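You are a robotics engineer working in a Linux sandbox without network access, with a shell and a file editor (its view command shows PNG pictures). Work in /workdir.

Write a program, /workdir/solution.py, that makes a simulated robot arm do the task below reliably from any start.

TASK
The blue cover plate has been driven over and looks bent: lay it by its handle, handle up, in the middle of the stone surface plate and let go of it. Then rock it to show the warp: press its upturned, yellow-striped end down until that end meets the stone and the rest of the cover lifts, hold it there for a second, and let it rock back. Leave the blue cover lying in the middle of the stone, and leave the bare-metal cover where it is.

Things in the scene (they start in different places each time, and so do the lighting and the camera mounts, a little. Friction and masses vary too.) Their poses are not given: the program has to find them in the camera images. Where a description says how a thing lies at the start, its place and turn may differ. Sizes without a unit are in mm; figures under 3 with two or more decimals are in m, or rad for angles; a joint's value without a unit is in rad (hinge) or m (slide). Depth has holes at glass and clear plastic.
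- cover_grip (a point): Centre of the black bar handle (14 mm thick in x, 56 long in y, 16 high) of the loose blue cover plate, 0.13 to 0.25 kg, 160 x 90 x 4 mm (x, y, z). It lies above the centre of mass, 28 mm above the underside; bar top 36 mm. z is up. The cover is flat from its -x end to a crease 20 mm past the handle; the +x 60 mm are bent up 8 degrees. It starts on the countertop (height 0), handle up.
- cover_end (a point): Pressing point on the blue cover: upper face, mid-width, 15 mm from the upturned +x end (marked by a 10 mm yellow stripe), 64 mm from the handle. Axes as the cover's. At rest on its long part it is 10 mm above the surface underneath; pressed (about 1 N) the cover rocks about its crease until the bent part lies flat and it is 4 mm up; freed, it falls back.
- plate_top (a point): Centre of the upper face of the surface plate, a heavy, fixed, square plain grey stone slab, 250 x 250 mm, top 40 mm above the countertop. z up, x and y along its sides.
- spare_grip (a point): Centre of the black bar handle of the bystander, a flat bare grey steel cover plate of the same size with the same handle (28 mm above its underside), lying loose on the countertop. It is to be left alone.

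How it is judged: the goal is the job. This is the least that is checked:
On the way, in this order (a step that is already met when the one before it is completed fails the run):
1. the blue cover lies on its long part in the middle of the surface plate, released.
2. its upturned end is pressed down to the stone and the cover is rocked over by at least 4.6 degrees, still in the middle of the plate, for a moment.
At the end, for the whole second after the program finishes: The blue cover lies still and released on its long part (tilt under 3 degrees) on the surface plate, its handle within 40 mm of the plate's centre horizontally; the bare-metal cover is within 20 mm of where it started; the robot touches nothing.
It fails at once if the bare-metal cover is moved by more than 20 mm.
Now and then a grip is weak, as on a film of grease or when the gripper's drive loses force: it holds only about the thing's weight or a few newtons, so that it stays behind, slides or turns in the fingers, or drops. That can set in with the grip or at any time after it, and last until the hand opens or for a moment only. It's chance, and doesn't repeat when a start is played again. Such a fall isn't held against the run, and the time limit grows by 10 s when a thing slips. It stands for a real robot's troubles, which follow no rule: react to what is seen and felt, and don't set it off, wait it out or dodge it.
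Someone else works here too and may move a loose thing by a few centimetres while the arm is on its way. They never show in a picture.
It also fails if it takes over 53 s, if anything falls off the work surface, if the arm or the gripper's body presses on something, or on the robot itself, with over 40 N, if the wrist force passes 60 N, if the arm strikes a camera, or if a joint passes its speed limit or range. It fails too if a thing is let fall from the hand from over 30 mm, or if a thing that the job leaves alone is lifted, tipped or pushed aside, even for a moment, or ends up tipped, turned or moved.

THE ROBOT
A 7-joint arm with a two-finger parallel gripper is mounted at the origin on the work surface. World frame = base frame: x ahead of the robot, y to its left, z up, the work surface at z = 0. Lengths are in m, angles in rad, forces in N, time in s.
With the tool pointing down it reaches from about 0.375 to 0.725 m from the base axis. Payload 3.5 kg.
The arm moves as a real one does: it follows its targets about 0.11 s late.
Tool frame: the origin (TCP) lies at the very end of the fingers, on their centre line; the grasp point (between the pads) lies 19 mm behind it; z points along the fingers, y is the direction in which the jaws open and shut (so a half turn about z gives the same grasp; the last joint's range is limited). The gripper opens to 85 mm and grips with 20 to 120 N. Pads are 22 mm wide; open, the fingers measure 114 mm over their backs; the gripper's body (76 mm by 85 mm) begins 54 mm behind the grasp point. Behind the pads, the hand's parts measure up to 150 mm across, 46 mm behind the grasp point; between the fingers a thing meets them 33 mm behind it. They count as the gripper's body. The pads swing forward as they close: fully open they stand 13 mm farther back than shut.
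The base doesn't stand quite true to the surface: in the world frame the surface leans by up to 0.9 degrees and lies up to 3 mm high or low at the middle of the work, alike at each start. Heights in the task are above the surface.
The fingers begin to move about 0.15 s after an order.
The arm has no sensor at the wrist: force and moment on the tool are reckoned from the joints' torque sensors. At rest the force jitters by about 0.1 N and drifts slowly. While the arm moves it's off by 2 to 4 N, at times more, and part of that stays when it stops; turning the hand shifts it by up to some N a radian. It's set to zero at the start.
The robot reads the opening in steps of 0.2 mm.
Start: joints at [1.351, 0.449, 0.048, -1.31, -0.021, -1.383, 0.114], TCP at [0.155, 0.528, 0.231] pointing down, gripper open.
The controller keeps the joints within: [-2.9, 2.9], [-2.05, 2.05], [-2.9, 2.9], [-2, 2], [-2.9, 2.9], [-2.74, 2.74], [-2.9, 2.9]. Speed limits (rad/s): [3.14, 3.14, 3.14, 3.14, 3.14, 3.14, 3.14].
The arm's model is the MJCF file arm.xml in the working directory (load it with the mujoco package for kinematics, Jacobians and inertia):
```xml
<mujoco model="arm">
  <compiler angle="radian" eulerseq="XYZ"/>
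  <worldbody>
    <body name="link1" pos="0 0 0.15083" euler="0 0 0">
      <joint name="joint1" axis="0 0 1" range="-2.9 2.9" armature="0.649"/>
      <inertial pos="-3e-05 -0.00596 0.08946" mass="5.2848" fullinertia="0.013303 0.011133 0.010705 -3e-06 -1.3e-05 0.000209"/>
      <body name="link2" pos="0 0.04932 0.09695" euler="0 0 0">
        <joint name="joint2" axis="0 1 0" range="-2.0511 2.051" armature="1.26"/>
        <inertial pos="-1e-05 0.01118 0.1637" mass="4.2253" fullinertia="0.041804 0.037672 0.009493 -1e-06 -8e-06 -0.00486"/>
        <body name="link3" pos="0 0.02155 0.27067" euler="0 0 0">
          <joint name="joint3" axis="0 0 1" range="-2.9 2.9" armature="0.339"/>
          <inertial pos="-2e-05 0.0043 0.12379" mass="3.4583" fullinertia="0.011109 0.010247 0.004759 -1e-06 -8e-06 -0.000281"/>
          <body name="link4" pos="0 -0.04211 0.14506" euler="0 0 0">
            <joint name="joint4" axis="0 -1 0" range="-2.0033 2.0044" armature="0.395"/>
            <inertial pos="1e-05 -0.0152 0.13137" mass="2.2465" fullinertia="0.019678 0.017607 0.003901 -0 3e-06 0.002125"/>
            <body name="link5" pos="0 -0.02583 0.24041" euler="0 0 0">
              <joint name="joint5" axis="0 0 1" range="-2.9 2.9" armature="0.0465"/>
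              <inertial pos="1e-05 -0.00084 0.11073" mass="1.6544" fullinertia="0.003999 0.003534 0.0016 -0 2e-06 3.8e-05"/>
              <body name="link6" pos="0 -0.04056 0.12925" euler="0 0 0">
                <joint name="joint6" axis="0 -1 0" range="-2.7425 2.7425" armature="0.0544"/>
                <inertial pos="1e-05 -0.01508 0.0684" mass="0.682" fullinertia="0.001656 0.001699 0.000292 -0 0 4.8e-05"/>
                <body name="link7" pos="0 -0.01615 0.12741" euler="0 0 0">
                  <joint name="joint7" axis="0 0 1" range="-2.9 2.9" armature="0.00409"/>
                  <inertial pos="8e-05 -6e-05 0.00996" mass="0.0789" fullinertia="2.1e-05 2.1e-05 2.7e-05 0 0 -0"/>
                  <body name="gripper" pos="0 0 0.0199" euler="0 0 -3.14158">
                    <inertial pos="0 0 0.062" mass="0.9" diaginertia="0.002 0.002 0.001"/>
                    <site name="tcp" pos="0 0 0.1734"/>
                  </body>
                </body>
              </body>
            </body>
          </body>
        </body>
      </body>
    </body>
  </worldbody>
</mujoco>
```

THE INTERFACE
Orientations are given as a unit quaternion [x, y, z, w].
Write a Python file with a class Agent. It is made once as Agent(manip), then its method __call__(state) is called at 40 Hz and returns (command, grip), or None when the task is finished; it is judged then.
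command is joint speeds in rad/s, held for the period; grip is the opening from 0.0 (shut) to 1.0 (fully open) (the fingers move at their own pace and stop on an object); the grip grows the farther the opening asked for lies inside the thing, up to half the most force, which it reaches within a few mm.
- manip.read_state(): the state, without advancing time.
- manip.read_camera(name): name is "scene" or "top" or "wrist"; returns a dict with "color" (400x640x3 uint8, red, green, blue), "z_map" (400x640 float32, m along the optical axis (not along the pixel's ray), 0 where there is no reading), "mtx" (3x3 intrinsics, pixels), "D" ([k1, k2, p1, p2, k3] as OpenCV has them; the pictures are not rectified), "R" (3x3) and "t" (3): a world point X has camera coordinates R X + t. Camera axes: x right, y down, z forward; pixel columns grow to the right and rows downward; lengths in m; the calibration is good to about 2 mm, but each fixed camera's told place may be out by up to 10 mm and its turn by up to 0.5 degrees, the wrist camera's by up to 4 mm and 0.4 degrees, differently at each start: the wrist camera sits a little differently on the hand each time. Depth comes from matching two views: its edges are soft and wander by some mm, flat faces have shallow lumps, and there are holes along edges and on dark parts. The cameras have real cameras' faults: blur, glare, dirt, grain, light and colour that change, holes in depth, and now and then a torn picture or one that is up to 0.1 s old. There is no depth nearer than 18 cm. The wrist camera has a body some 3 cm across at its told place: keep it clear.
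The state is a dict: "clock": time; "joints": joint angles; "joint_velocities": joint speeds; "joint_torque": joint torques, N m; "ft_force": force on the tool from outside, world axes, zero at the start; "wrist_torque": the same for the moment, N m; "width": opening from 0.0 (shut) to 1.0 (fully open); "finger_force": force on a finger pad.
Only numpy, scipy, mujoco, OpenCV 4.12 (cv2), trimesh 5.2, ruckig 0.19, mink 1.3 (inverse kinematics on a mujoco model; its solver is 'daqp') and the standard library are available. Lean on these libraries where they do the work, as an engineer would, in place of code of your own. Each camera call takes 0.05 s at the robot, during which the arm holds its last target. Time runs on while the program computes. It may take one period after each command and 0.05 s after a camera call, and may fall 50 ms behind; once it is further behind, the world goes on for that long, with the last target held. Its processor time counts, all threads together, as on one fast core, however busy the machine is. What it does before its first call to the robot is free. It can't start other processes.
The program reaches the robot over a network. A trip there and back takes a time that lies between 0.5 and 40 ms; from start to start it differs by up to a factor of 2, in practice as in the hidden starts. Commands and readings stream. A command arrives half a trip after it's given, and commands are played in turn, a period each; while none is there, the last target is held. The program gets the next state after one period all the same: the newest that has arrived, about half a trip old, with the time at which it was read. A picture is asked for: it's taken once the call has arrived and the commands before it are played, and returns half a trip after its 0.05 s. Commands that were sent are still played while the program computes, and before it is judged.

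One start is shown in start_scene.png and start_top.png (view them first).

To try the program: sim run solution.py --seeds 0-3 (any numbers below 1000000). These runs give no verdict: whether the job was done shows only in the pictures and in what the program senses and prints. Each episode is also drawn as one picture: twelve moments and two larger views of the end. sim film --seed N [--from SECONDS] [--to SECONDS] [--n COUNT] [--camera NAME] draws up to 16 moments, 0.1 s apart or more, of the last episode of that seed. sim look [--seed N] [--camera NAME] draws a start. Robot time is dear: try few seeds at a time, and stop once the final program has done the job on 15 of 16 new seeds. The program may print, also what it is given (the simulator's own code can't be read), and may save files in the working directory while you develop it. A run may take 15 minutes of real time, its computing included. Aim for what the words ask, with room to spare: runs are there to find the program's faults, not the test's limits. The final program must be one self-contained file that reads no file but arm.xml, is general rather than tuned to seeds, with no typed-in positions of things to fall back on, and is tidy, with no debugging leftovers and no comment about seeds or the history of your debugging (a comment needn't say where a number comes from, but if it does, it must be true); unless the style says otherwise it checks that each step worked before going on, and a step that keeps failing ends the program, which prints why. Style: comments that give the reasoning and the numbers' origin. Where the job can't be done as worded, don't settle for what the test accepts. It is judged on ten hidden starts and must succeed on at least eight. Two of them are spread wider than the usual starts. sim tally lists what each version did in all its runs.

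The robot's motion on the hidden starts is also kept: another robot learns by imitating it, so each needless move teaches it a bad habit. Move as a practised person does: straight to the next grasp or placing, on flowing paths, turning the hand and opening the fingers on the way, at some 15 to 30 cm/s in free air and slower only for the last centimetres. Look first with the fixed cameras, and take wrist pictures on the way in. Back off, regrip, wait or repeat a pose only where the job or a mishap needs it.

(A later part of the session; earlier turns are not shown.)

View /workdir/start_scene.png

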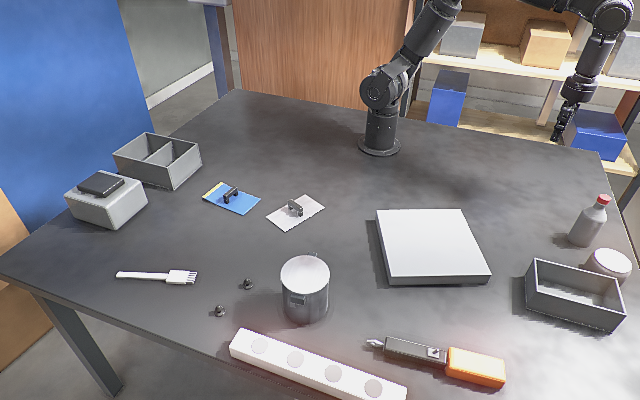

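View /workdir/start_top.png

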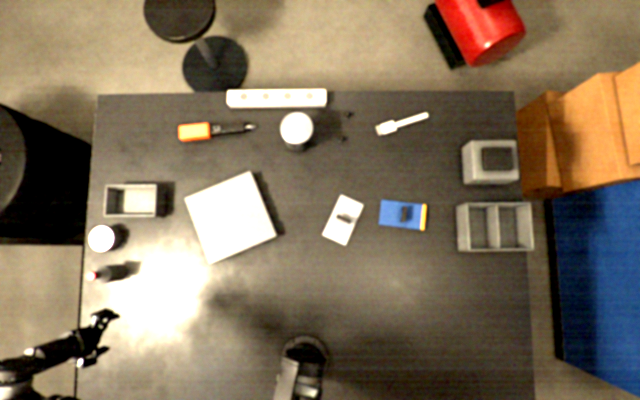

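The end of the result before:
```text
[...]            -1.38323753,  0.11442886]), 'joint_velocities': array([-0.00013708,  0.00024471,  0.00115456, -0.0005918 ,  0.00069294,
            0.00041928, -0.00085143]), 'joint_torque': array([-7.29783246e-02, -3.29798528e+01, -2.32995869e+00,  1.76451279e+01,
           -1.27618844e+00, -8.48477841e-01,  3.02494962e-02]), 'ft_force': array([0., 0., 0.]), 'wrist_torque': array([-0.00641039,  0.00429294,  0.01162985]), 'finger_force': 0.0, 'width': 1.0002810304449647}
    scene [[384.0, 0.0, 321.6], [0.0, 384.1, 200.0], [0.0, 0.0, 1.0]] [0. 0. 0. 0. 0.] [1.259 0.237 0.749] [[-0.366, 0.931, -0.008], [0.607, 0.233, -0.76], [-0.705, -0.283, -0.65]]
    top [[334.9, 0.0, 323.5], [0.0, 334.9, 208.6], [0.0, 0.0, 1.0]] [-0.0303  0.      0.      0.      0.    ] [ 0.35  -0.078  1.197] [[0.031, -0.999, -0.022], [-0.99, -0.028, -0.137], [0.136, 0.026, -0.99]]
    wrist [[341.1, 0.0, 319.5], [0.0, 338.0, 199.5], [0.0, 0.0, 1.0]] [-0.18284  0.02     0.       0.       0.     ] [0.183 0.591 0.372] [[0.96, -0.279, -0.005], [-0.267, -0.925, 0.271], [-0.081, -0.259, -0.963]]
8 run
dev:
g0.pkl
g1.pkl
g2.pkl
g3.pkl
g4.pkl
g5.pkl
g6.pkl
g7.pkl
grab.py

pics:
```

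```bash
cd /workdir; cat > dev/show.py <<'E'
import pickle,numpy as np,cv2
for c in ('scene','top'):
    ims=[pickle.load(open(f'dev/g{i}.pkl','rb'))[c]['color'][...,::-1] for i in range(8)]
    cv2.imwrite(f'dev/all_{c}.png',np.vstack([np.hstack(ims[i:i+2]) for i in range(0,8,2)]))
rows=[]
d=pickle.load(open('dev/g2.pkl','rb'))
for c in ('scene','top','wrist'):
    k=d[c]; z=k['z_map']
    u,v=np.meshgrid(np.arange(640.),np.arange(400.))
    n=cv2.undistortPoints(np.stack([u,v],-1).reshape(-1,1,2),k['mtx'],k['D']).reshape(400,640,2)
    P=(np.dstack([n*z[...,None],z])-k['t'])@k['R']
    h=cv2.applyColorMap(np.clip((P[...,2]+.02)/.08*255,0,255).astype(np.uint8),cv2.COLORMAP_TURBO); h[z==0]=0
    rows.append(np.hstack([k['color'][...,::-1],h]))
cv2.imwrite('dev/h.png',np.vstack(rows))
E
python dev/show.py
```

View /workdir/dev/all_scene.png

View /workdir/dev/all_top.png

View /workdir/dev/h.png

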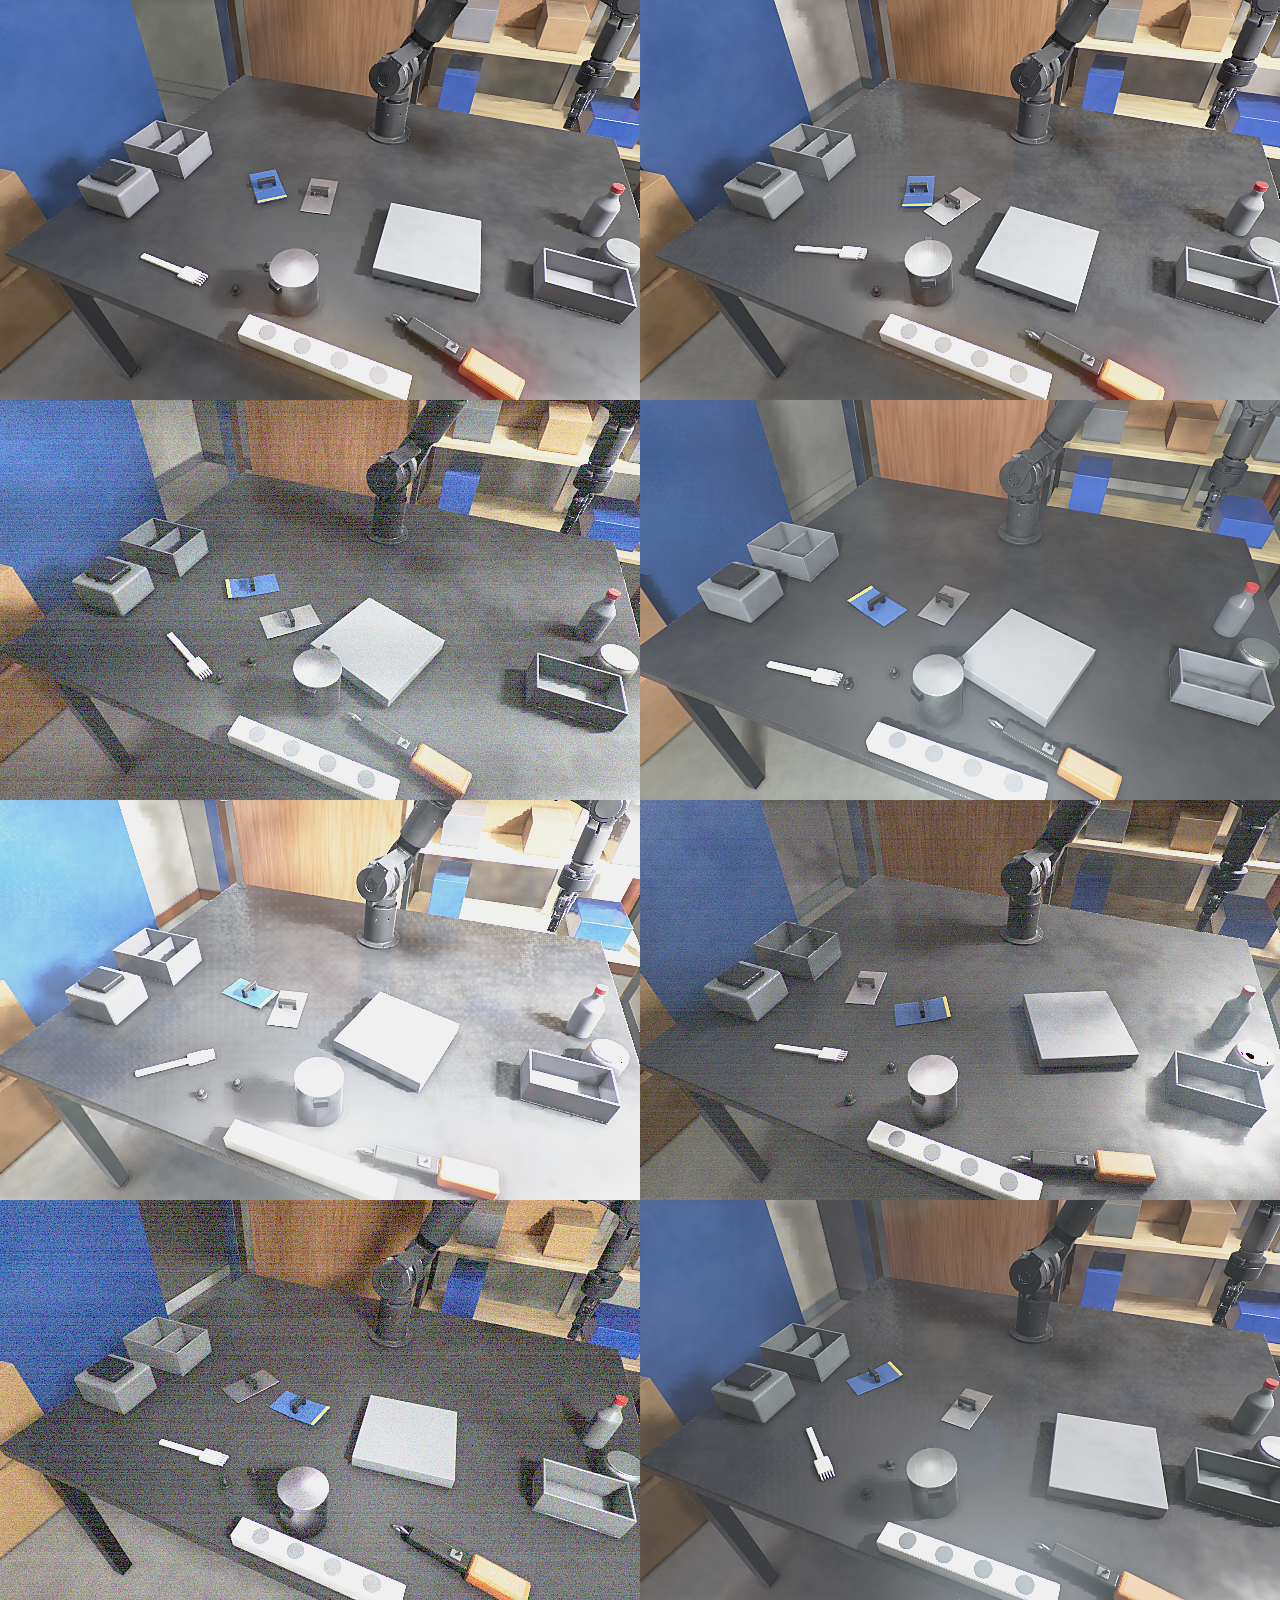

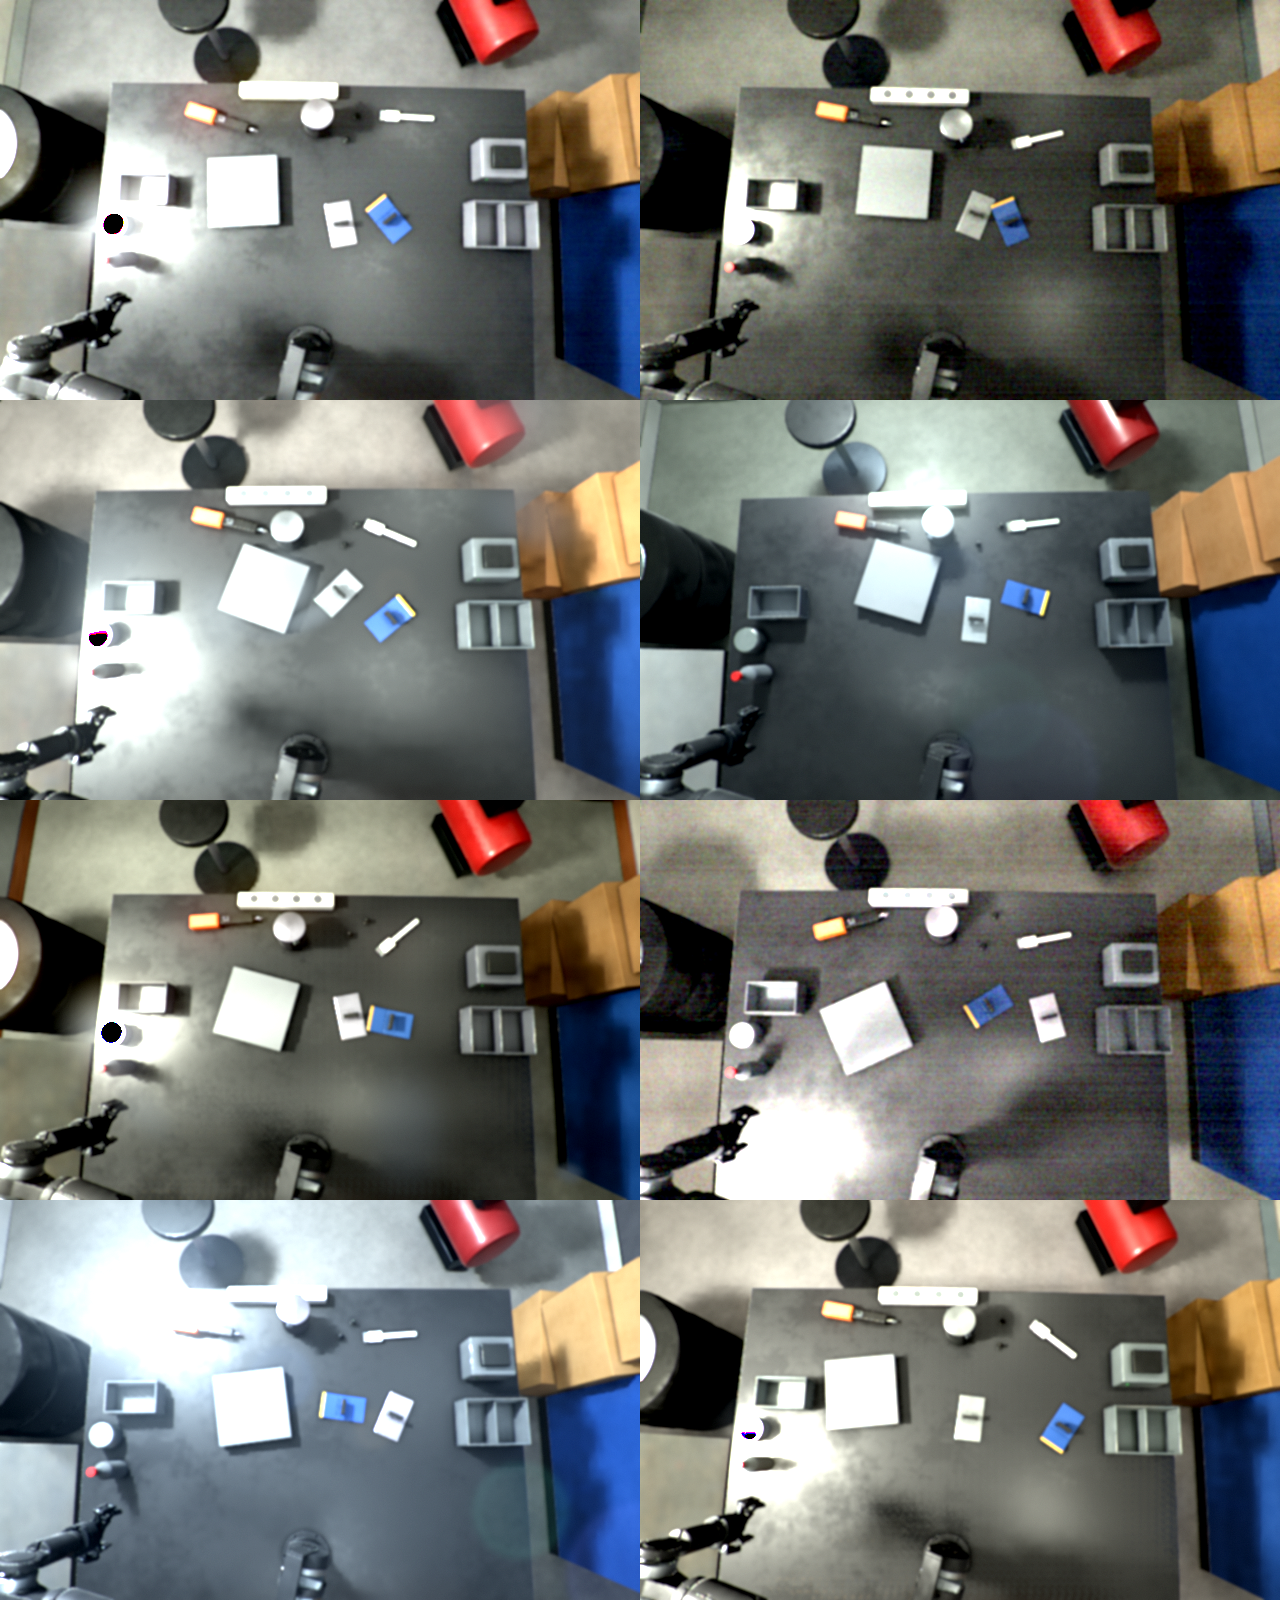

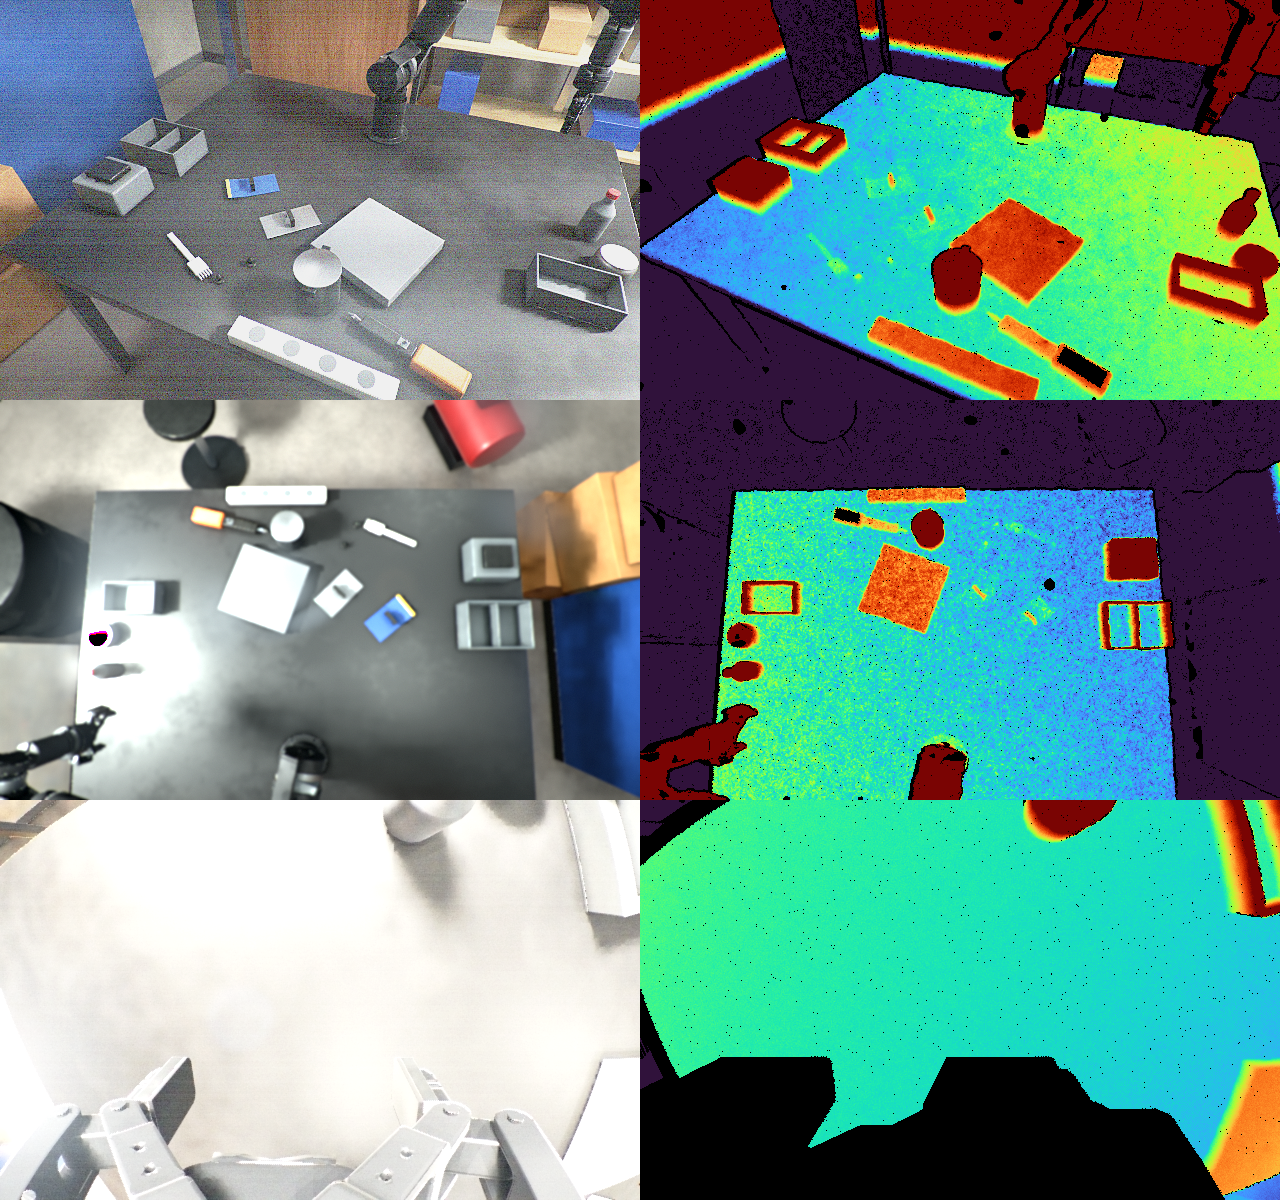

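```bash
cd /workdir; cat > dev/kin.py <<'E'
import pickle,numpy as np,cv2,mujoco
m=mujoco.MjModel.from_xml_path('arm.xml');d=mujoco.MjData(m)
g=pickle.load(open('dev/g2.pkl','rb'))
d.qpos[:]=g['st']['joints'];mujoco.mj_kinematics(m,d)
R=d.site_xmat[0].reshape(3,3);p=d.site_xpos[0]
print(p,R.round(3))
k=g['wrist'];print(R.T@(-k['R'].T@k['t']-p),(k['R']@R).round(4))
from scipy.optimize import least_squares
for z in (0.01,0.1,0.15,0.23):
  for r in (0.3,0.34,0.375,0.45,0.6,0.725,0.76):
    def f(x):
        d.qpos[:]=[x[0],x[1],0,x[2],0,x[3],0];mujoco.mj_kinematics(m,d)
        return np.r_[d.site_xpos[0]-[r,0,z],d.site_xmat[0].reshape(3,3)[:2,2]]
    s=least_squares(f,[0,.45,-1.3,-1.38]);print(z,r,s.x.round(2),round(s.cost,7))
ims=[]
for i in range(8):
    k=pickle.load(open(f'dev/g{i}.pkl','rb'))['wrist']
    im=k['color'][...,::-1].copy(); 
    c,_=cv2.findContours((k['z_map']==0).astype(np.uint8),cv2.RETR_EXTERNAL,cv2.CHAIN_APPROX_NONE)
    cv2.drawContours(im,[x for x in c if len(x)>200],-1,(0,0,255),1);ims.append(im)
cv2.imwrite('dev/a.png',np.vstack([np.hstack(ims[i:i+2]) for i in range(0,8,2)]))
E
python dev/kin.py
```

View /workdir/dev/a.png

```text
[0.15171887 0.52860764 0.22963335] [[ 0.279  0.96  -0.005]
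 [ 0.96  -0.279 -0.002]
 [-0.003 -0.004 -1.   ]]
[ 0.068494    0.01231444 -0.14266261] [[ 2.000e-04  1.000e+00  9.000e-04]
 [-9.634e-01  4.000e-04 -2.682e-01]
 [-2.682e-01 -8.000e-04  9.634e-01]]
0.01 0.3 [ 0.18  0.26 -2.35 -0.53] 0.0
0.01 0.34 [ 0.16  0.33 -2.24 -0.57] 0.0
0.01 0.375 [ 0.14  0.39 -2.14 -0.62] 0.0
0.01 0.45 [ 0.12  0.51 -1.91 -0.72] 0.0
0.01 0.6 [ 0.09  0.79 -1.39 -0.96] 0.0
0.01 0.725 [ 0.07  1.09 -0.77 -1.27] 0.0
0.01 0.76 [ 0.07  1.23 -0.48 -1.42] 0.0
0.1 0.3 [ 0.18  0.04 -2.25 -0.86] 0.0
0.1 0.34 [ 0.16  0.13 -2.14 -0.87] 0.0
0.1 0.375 [ 0.14  0.21 -2.05 -0.89] 0.0
0.1 0.45 [ 0.12  0.36 -1.83 -0.95] 0.0
0.1 0.6 [ 0.09  0.68 -1.32 -1.15] 0.0
0.1 0.725 [ 0.07  1.03 -0.66 -1.46] 0.0
0.1 0.76 [ 0.07  1.21 -0.28 -1.65] 0.0
0.15 0.3 [ 0.18 -0.05 -2.17 -1.02] 0.0
0.15 0.34 [ 0.16  0.05 -2.07 -1.02] 0.0
0.15 0.375 [ 0.14  0.13 -1.98 -1.03] 0.0
0.15 0.45 [ 0.12  0.3  -1.77 -1.08] 0.0
0.15 0.6 [ 0.09  0.63 -1.25 -1.26] 0.0
0.15 0.725 [ 0.07  1.02 -0.54 -1.58] 0.0
0.15 0.76 [ 0.07  1.28 -0.   -1.86] 1.05e-05
0.23 0.3 [ 0.18 -0.14 -2.01 -1.27] 0.0
0.23 0.34 [ 0.16 -0.04 -1.92 -1.26] 0.0
0.23 0.375 [ 0.14  0.05 -1.83 -1.26] 0.0
0.23 0.45 [ 0.12  0.22 -1.63 -1.29] 0.0
0.23 0.6 [ 0.09  0.59 -1.1  -1.45] 0.0
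0.23 0.725 [ 0.07  1.12 -0.12 -1.9 ] 0.0
0.23 0.76 [ 0.07  1.19 -0.   -1.94] 0.0004391
```

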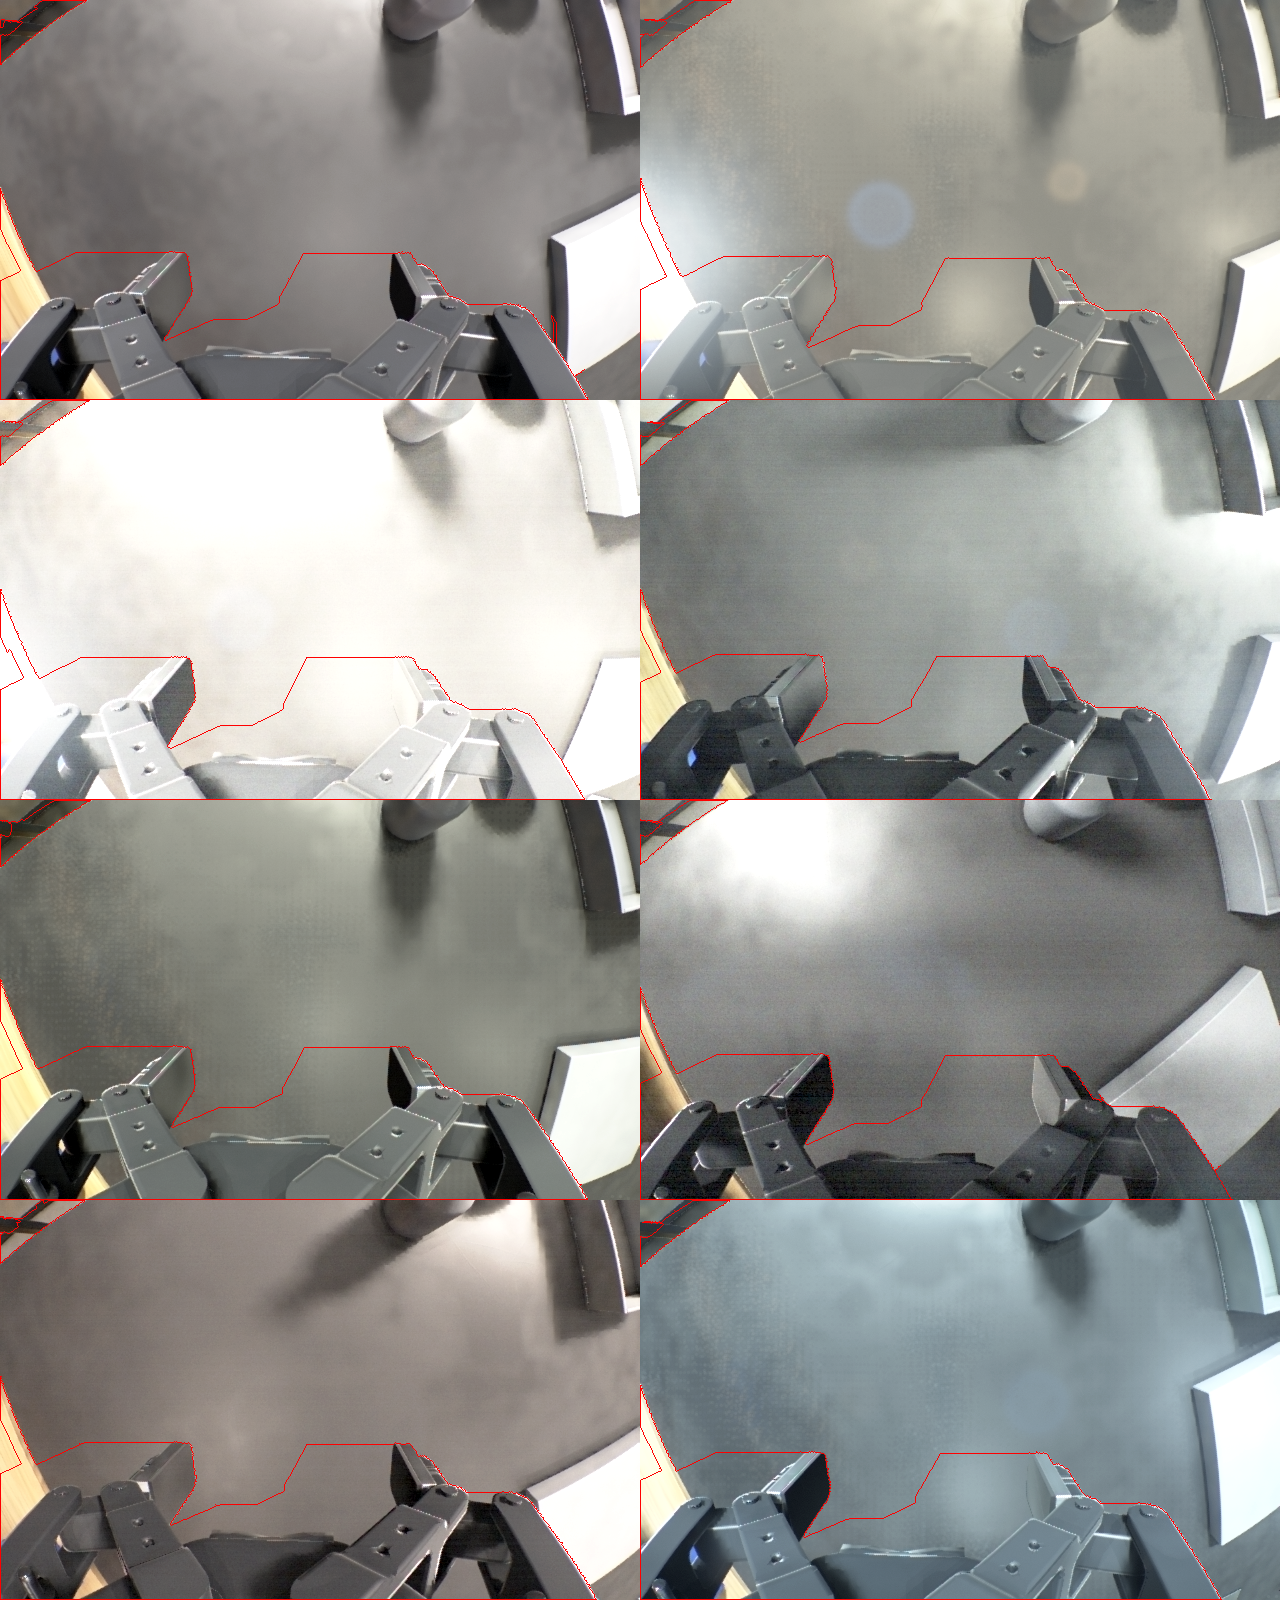

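```bash
cd /workdir; cat > dev/vision.py <<'E'
import cv2
import mink
import mujoco
import numpy as np
import ruckig
from scipy.optimize import least_squares
from scipy.spatial.transform import Rotation

cv2.setNumThreads(1)

# The cover, from the task's description. Its frame has the origin on the underside, below the
# handle, x towards the stripe and z up.
HALF_LENGTH, HALF_WIDTH, THICKNESS = 0.080, 0.045, 0.004
CREASE, BEND, STRIPE = 0.020, np.radians(8), 0.010
HANDLE_THICKNESS, HANDLE_TOP = 0.014, 0.036
STONE_SIDE, STONE_HEIGHT = 0.250, 0.040
UP = np.array([0.0, 0.0, 1.0])


def unit(v):
    return v / np.linalg.norm(v)


class Pose:
    """A rigid transform. Calling it carries points from its own frame into the parent's."""

    def __init__(self, R, p):
        self.R, self.p = np.array(R, float), np.array(p, float)

    @staticmethod
    def from_axes(p, z, x):
        z = unit(z)
        x = unit(x - z * (x @ z))
        return Pose(np.column_stack([x, np.cross(z, x), z]), p)

    def __call__(self, points):
        return np.asarray(points) @ self.R.T + self.p

    def __matmul__(self, other):
        return Pose(self.R @ other.R, self(other.p))

    def inverse(self):
        return Pose(self.R.T, -self.R.T @ self.p)

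    def tilt(self, normal):
        return np.arccos(np.clip(self.R[:, 2] @ normal, -1, 1))


class Plane:
    """The countertop, z = a x + b y + c."""

    def __init__(self, abc):
        self.abc = np.asarray(abc)
        self.normal = unit(np.array([-abc[0], -abc[1], 1.0]))

    def z(self, p):
        return p[..., :2] @ self.abc[:2] + self.abc[2]

    def height(self, p):
        return p[..., 2] - self.z(p)


class Picture:
    def __init__(self, shot, shift=np.zeros(3)):
        self.rgb, self.depth = shot["color"], shot["z_map"]
        self.K, self.D = np.asarray(shot["mtx"], float), np.asarray(shot["D"], float)
        self.view = Pose(shot["R"], shot["t"] + shift)
        self.eye = self.view.inverse()
        # Nearly all in view is grey, so the median blue/red ratio is the light's tint.
        sample = self.rgb[::8, ::8].astype(np.float32) + 1
        tint = np.median(sample[..., 2] / sample[..., 0])
        smooth = cv2.GaussianBlur(self.rgb, (5, 5), 1.0)
        red, blue = smooth[..., 0] * np.float32(tint), smooth[..., 2].astype(np.float32)
        self.blue = blue - red
        self.light = blue + red

    def project(self, points):
        c = self.view(points)
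        n = c[:, :2] / np.maximum(c[:, 2:], 0.01)
        r2 = np.sum(n * n, axis=1, keepdims=True)
        k1, k2, _, _, k3 = self.D
        return n * (1 + r2 * (k1 + r2 * (k2 + r2 * k3))) * self.K[[0, 1], [0, 1]] + self.K[:2, 2]

    def rays(self, pixels):
        n = cv2.undistortPoints(np.asarray(pixels, float).reshape(-1, 1, 2), self.K, self.D)
        return np.column_stack([n.reshape(-1, 2), np.ones(len(n))])

    def inside(self, pixels, margin=0):
        size = np.array(self.depth.shape[::-1])
        return np.all((pixels >= margin) & (pixels <= size - 1 - margin), axis=-1)

    def points(self, pixels):
        """World points of those of the pixels that have a depth reading."""
        pixels = np.rint(pixels[self.inside(pixels)]).astype(int)
        z = self.depth[pixels[:, 1], pixels[:, 0]]
        if not np.any(z > 0):
            return np.empty((0, 3))
        return self.eye(self.rays(pixels[z > 0]) * z[z > 0, None])

    def cloud(self):
        rows, cols = self.depth.shape
        return self.points(np.mgrid[0:cols:2, 0:rows:2].reshape(2, -1).T)

    def blue_at(self, pixels):
        pixels = np.atleast_3d(pixels.astype(np.float32).T).T
        return cv2.remap(self.blue, np.ascontiguousarray(pixels), None, cv2.INTER_LINEAR,
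                         borderMode=cv2.BORDER_REPLICATE)

    def on_plane(self, pixels, point, normal):
        rays = self.rays(pixels) @ self.eye.R.T
        return self.eye.p + rays * (((point - self.eye.p) @ normal) / (rays @ normal))[:, None]


def in_work_area(p):
    """In front of the robot and within its reach (0.375 to 0.725 m), give or take a thing's size."""
    r = np.hypot(p[..., 0], p[..., 1])
    return (p[..., 0] > 0) & (r > 0.25) & (r < 0.90) & (p[..., 2] > -0.04) & (p[..., 2] < 0.30)


def fit_plane(points, bands):
    """Least squares on an ever narrower band of points, which sheds whatever stands on the plane."""
    A = np.column_stack([points[:, :2], np.ones(len(points))])
    abc = np.array([0, 0, np.median(points[:, 2])])
    for band in bands:
        keep = np.abs(A @ abc - points[:, 2]) < band
        abc = np.linalg.lstsq(A[keep], points[keep, 2], rcond=None)[0]
    return Plane(abc)


def find_stone(cloud, table):
    """Centre (x, y) and size error of the square that stands 40 mm above the countertop."""
    cell, span = 0.005, 1.0
    top = cloud[np.abs(table.height(cloud) - STONE_HEIGHT) < 0.010, :2]
    cells = ((top + span) / cell).astype(int)
    grid = np.zeros((int(2 * span / cell),) * 2, np.uint8)
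    grid[cells[:, 0], cells[:, 1]] = 1
    # Closing joins the samples; opening by 55 mm drops the walls of taller things and thin tools.
    grid = cv2.morphologyEx(grid, cv2.MORPH_CLOSE, np.ones((4, 4), np.uint8))
    grid = cv2.morphologyEx(grid, cv2.MORPH_OPEN, cv2.getStructuringElement(cv2.MORPH_ELLIPSE, (11, 11)))
    count, labels = cv2.connectedComponents(grid)
    owner = labels[cells[:, 0], cells[:, 1]]
    best = None
    for label in range(1, count):
        if np.sum(owner == label) < 100:
            continue
        centre, sides, _ = cv2.minAreaRect(top[owner == label].astype(np.float32))
        error = np.max(np.abs(np.array(sides) - STONE_SIDE))
        if error < 0.04 and (best is None or error < best[1]):
            best = np.array(centre), error
    return best


def on_cover(along, across, up=THICKNESS):
    """Points of the bent sheet, given by their place on the sheet as if it were flat."""
    along, across, up = np.broadcast_arrays(along, across, up)
    angle = BEND * (along > CREASE)
    past = along - CREASE
    return np.stack([CREASE + past * np.cos(angle) - up * np.sin(angle), across,
                     past * np.sin(angle) + up * np.cos(angle)], axis=-1)


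def blue_outline():
    """Samples of the blue paint's border: place on the sheet, outward direction, side number."""
    end = HALF_LENGTH - STRIPE
    along = np.linspace(-HALF_LENGTH + 0.005, end - 0.005, 30)
    across = np.linspace(-HALF_WIDTH + 0.005, HALF_WIDTH - 0.005, 20)
    sides = [(along, HALF_WIDTH, 0, 1), (along, -HALF_WIDTH, 0, -1),
             (-HALF_LENGTH, across, -1, 0), (end, across, 1, 0)]
    rows = np.vstack([np.column_stack(np.broadcast_arrays(*s, i)) for i, s in enumerate(sides)])
    return rows[:, :2], rows[:, 2:4], rows[:, 4].astype(int)


OUTLINE, OUTWARD, SIDE = blue_outline()
STRIPE_SIDE = 3
FACE = np.array([(x, y) for x in np.r_[-0.070:-0.019:0.010, 0.025:0.066:0.010]
                 for y in np.linspace(-0.035, 0.035, 8)])


def guess_cover(pic, table, rest_height):
    """Rough poses of blue patches of the cover's size, best first."""
    # Dividing by the brightness evens out shadows; the offset keeps grain in dark parts down.
    blueness = pic.blue[::2, ::2] / (pic.light[::2, ::2] + 40)
    found = []
    for level in (0.04, 0.08, 0.14, 0.22, 0.32):
        mask = cv2.morphologyEx((blueness > level).astype(np.uint8), cv2.MORPH_OPEN, np.ones((2, 2), np.uint8))
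        mask = cv2.morphologyEx(mask, cv2.MORPH_CLOSE, np.ones((5, 5), np.uint8))
        count, labels, stats, _ = cv2.connectedComponentsWithStats(mask)
        for label in 1 + np.argsort(-stats[1:, cv2.CC_STAT_AREA])[:6]:
            if stats[label, cv2.CC_STAT_AREA] < 50:
                break
            pixels = 2 * cv2.findNonZero((labels == label).astype(np.uint8)).reshape(-1, 2)
            points = pic.points(pixels[::1 + len(pixels) // 300])
            if len(points) >= 40:
                middle = np.median(points, axis=0)
                normal = fit_plane(points, (0.04, 0.015, 0.008)).normal
            else:
                middle, normal = (table.abc[2] + rest_height + THICKNESS) * UP, table.normal
            hull = pic.on_plane(cv2.convexHull(pixels), middle, normal)
            if not np.all(in_work_area(hull)):
                continue
            frame = Pose.from_axes(middle, normal, np.array([1.0, 0, 0]))
            centre, sides, angle = cv2.minAreaRect(frame.inverse()(hull)[:, :2].astype(np.float32))
            error = max(abs(max(sides) - (2 * HALF_LENGTH - STRIPE)), abs(min(sides) - 2 * HALF_WIDTH))
            if error > 0.035:
                continue
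            angle = np.radians(angle + (90 if sides[1] > sides[0] else 0))
            axis = frame.R @ [np.cos(angle), np.sin(angle), 0]
            centre = frame([*centre, -THICKNESS])
            ways = [Pose.from_axes(centre + s * axis * STRIPE / 2, normal, s * axis) for s in (1, -1)]
            found.append((error, max(ways, key=lambda pose: stripe_yellowness(pic, pose))))
    return [pose for _, pose in sorted(found, key=lambda f: f[0])]


def stripe_yellowness(pic, pose):
    """How much red exceeds blue where the stripe should be (at the best of a few offsets)."""
    along, across = np.meshgrid(HALF_LENGTH + np.linspace(-0.016, 0.006, 9), np.linspace(-0.035, 0.035, 9))
    pixels = pic.project(pose(on_cover(along.ravel(), across.ravel())))
    return -pic.blue_at(pixels).reshape(along.shape).mean(axis=0).min()


def fit_cover(pic, guess, tilt_slack=0.2):
    """Fit the cover's pose to the border of its blue paint and to the depth of its face.

    Returns None unless both ends and at least one long side are found where the model has them.
    """
    def moved(x):
        return guess @ Pose(Rotation.from_rotvec(x[3:]).as_matrix(), x[:3])

    # On a side that faces the camera the blue reaches down to the underside.
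    outward = np.column_stack([OUTWARD, np.zeros(len(OUTWARD))])
    facing = np.sum((guess.inverse()(pic.eye.p) - on_cover(*OUTLINE.T)) * outward, axis=1) > 0
    border = on_cover(*OUTLINE.T, np.where(facing & (SIDE != STRIPE_SIDE), 0, THICKNESS))
    tangent = np.cross(outward, UP)
    x = np.zeros(6)
    metre = pic.K[0, 0] / np.linalg.norm(guess.p - pic.eye.p)
    for reach, tolerance in ((0.014, 3.0), (0.006, 1.5), (0.003, 0.8)):
        pose = moved(x)
        pixels = pic.project(pose(border))
        run = pic.project(pose(border + 0.001 * tangent)) - pixels
        normal = run[:, ::-1] * [1, -1] / np.linalg.norm(run, axis=1, keepdims=True)
        normal *= np.sign(np.sum(normal * (pic.project(pose(border + 0.001 * outward)) - pixels), axis=1))[:, None]
        half = int(reach * metre) + 4
        steps = np.arange(-half, half + 1)
        profile = pic.blue_at(pixels[:, None] + normal[:, None] * steps[:, None])
        drop = profile[:, :-2] - profile[:, 2:]
        at = 1 + np.argmax(drop[:, 1:-1], axis=1)
        before, peak, after = (drop[np.arange(len(at)), at + k] for k in (-1, 0, 1))
        offset = steps[at + 1] + np.clip(0.5 * (after - before) / np.maximum(2 * peak - before - after, 1e-3), -1, 1)
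        edge = pixels + normal * offset[:, None]
        seen = pic.inside(pixels, 4) & (peak > max(3.0, 0.3 * np.percentile(peak, 70)))
        if seen.sum() < 20:
            return None
        face = pic.points(pic.project(pose(on_cover(*FACE.T))))

        def misses(x):
            pose = moved(x)
            across = np.sum((pic.project(pose(border[seen])) - edge[seen]) * normal[seen], axis=1)
            local = pose.inverse()(face)
            above = local[:, 2] - THICKNESS - np.maximum(local[:, 0] - CREASE, 0) * np.tan(BEND)
            return np.r_[across / tolerance, above / (0.003 * tolerance), x[3:5] / tilt_slack]

        x = least_squares(misses, x, loss="cauchy", x_scale=[0.01] * 3 + [0.1] * 3, max_nfev=6).x
    hit = np.abs(misses(x)[:seen.sum()]) < 2
    share = np.bincount(SIDE[seen][hit], minlength=4) / np.bincount(SIDE)
    pose = moved(x)
    pose.dbg = share.round(2), edge[seen], hit, round(float(stripe_yellowness(pic, pose))), len(face)
    if max(share[:2]) < 0.5 or min(share[2:]) < 0.2 or stripe_yellowness(pic, pose) < 0:
        return None
    return pose
E
cat > dev/t1.py <<'E'
import sys,pickle,time;sys.path.insert(0,'dev')
from vision import *
np.set_printoptions(precision=4,suppress=True,linewidth=200)
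for i in range(8):
    g=pickle.load(open(f'dev/g{i}.pkl','rb'))
    for c in ('top','scene'):
        t=time.time();pic=Picture(g[c]);cl=pic.cloud();cl=cl[in_work_area(cl)]
        tb=fit_plane(cl[::4],(.03,.015,.008,.005));st=find_stone(cl,tb);t1=time.time()
        gs=guess_cover(pic,tb,0);t2=time.time();f=fit_cover(pic,gs[0],0.02) if gs else None;t3=time.time()
        print(i,c,tb.abc,st,len(gs),f and (f.p,round(tb.height(f.p),4),round(np.degrees(np.arctan2(f.R[1,0],f.R[0,0])),1),round(np.degrees(f.tilt(tb.normal)),1),f.dbg[0],f.dbg[3]),np.round([t1-t,t2-t1,t3-t2],3))
    h=(g['wrist']['z_map']==0).astype(np.uint8);h=cv2.morphologyEx(h,cv2.MORPH_OPEN,np.ones((5,5),np.uint8))
    out=[]
    for u0,u1 in((130,240),(360,470)):
        top=220+np.argmax(h[220:300,u0:u1].mean(1)>.2)
        out.append((top,[u0+np.argmin(h[top+k,u0:u1]) for k in (0,1,2,4,8,12,20,30)]))
    print('   ',str(out).replace('np.int64',''))
E
python dev/t1.py 2>&1 | sed 's/np.float64//g;s/array//g'
```

```text
0 top [-0.004   0.0037  0.0057] (([0.5562, 0.2465]), (0.009820356965065002)) 6 (([ 0.4645, -0.2832,  0.0037]), (0.0009), (40.5), (3.3), ([1., 1., 1., 1.]), 94) [0.018 0.01  0.017]
0 scene [ 0.0002  0.0067 -0.0041] (([0.5583, 0.2545]), (0.004075780510902405)) 4 (([ 0.4667, -0.2766, -0.0064]), (-0.0005), (40.5), (1.5), ([1.  , 0.97, 1.  , 1.  ]), 29) [0.014 0.013 0.015]
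    [((252), [(185), (186), (187), (188), (188), (189), (190), (192)]), ((253), [(411), (412), (413), (413), (416), (426), (434), (441)])]
1 top [0.0024 0.0112 0.0079] (([0.6194, 0.1843]), (0.008903086185455322)) 4 (([ 0.4796, -0.2374,  0.0057]), (-0.0008), (22.9), (3.3), ([1., 1., 1., 1.]), 118) [0.013 0.01  0.015]
1 scene [-0.0015  0.0176 -0.0064] (([0.6071, 0.1886]), (0.006133168935775757)) 4 (([ 0.4679, -0.2313, -0.0117]), (-0.0005), (23.2), (1.2), ([0.97, 1.  , 1.  , 1.  ]), 38) [0.013 0.012 0.015]
    [((256), [(189), (190), (191), (192), (192), (193), (194), (195)]), ((258), [(410), (411), (411), (412), (415), (424), (433), (439)])]
2 top [-0.0038  0.011   0.0052] (([0.5981, 0.1419]), (0.0064790695905685425)) 4 (([ 0.483 , -0.2997, -0.0009]), (-0.001), (-51.2), (0.5), ([1.  , 1.  , 1.  , 0.85]), 106) [0.011 0.01  0.016]
2 scene [-0.0078  0.0155  0.0122] (([0.584, 0.141]), (0.004126623272895813)) 3 (([ 0.4708, -0.3041,  0.0031]), (-0.0007), (-52.1), (0.9), ([1.  , 0.93, 1.  , 1.  ]), 58) [0.011 0.014 0.016]
    [((257), [(187), (190), (190), (191), (192), (192), (194), (195)]), ((257), [(412), (414), (414), (416), (417), (428), (436), (442)])]
3 top [-0.004   0.0171 -0.0041] (([0.6192, 0.1879]), (0.006698131561279297)) 5 (([ 0.5535, -0.2739, -0.0107]), (0.0003), (-108.9), (1.8), ([1., 1., 1., 1.]), 151) [0.013 0.013 0.015]
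3 scene [-0.0004  0.0138 -0.0094] (([0.6274, 0.174 ]), (0.005198076367378235)) 4 (([ 0.5606, -0.2906, -0.014 ]), (-0.0003), (-108.8), (0.4), ([1.  , 0.83, 1.  , 1.  ]), 71) [0.013 0.012 0.015]
    [((254), [(167), (180), (182), (183), (184), (184), (185), (187)]), ((256), [(404), (404), (405), (405), (408), (419), (426), (432)])]
4 top [-0.0048  0.0094 -0.0051] (([0.5194, 0.1953]), (0.007683217525482178)) 4 (([ 0.4708, -0.2918, -0.0107]), (-0.0006), (78.7), (0.9), ([1., 1., 1., 1.]), 83) [0.011 0.01  0.016]
4 scene [-0.0066  0.0106  0.009 ] (([0.519 , 0.1927]), (0.003888726234436035)) 2 (([ 0.4751, -0.294 ,  0.003 ]), (0.0002), (79.0), (0.9), ([0.8, 1. , 1. , 1. ]), 6) [0.012 0.012 0.015]
    [((246), [(183), (189), (190), (191), (192), (192), (194), (195)]), ((247), [(409), (409), (409), (411), (413), (422), (431), (438)])]
5 top [-0.0007  0.003   0.0023] (([0.4481, 0.2717]), (0.00708027184009552)) 4 (([ 0.5341, -0.1645,  0.0007]), (-0.0007), (122.7), (1.9), ([1., 1., 1., 1.]), 103) [0.012 0.012 0.016]
5 scene [ 0.0012  0.0105 -0.0007] (([0.4555, 0.2751]), (0.002827197313308716)) 4 (([ 0.5401, -0.1614, -0.0027]), (-0.0009), (122.6), (1.8), ([0.93, 1.  , 1.  , 1.  ]), 100) [0.011 0.013 0.016]
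    [((254), [(185), (188), (188), (189), (190), (190), (192), (193)]), ((255), [(414), (416), (416), (418), (419), (430), (438), (445)])]
6 top [-0.0021  0.0096 -0.0032] (([0.5226, 0.1881]), (0.007909432053565979)) 4 (([ 0.5131, -0.1402, -0.0054]), (0.0002), (81.0), (0.8), ([0.93, 1.  , 1.  , 1.  ]), 109) [0.012 0.014 0.017]
6 scene [-0.0058  0.0061  0.0082] (([0.5264, 0.1857]), (0.0042674243450164795)) 3 (([ 0.5184, -0.141 ,  0.0051]), (0.0008), (81.3), (1.2), ([0.83, 1.  , 1.  , 1.  ]), 59) [0.012 0.015 0.017]
    [((242), [(182), (190), (191), (191), (192), (193), (194), (195)]), ((244), [(411), (412), (413), (414), (417), (427), (435), (442)])]
7 top [ 0.0047  0.0085 -0.0031] (([0.5663, 0.3181]), (0.00792907178401947)) 6 (([ 0.4592, -0.4   , -0.0053]), (-0.001), (146.9), (0.8), ([1., 1., 1., 1.]), 90) [0.014 0.012 0.016]
7 scene [-0.0069  0.0117  0.0053] (([0.5617, 0.3314]), (0.002927035093307495)) 4 (([ 0.4475, -0.3907, -0.0028]), (-0.0004), (146.8), (0.9), ([0.87, 1.  , 1.  , 1.  ]), 93) [0.012 0.013 0.015]
    [((252), [(181), (184), (185), (186), (186), (187), (188), (190)]), ((253), [(407), (408), (409), (410), (412), (423), (431), (437)])]
```

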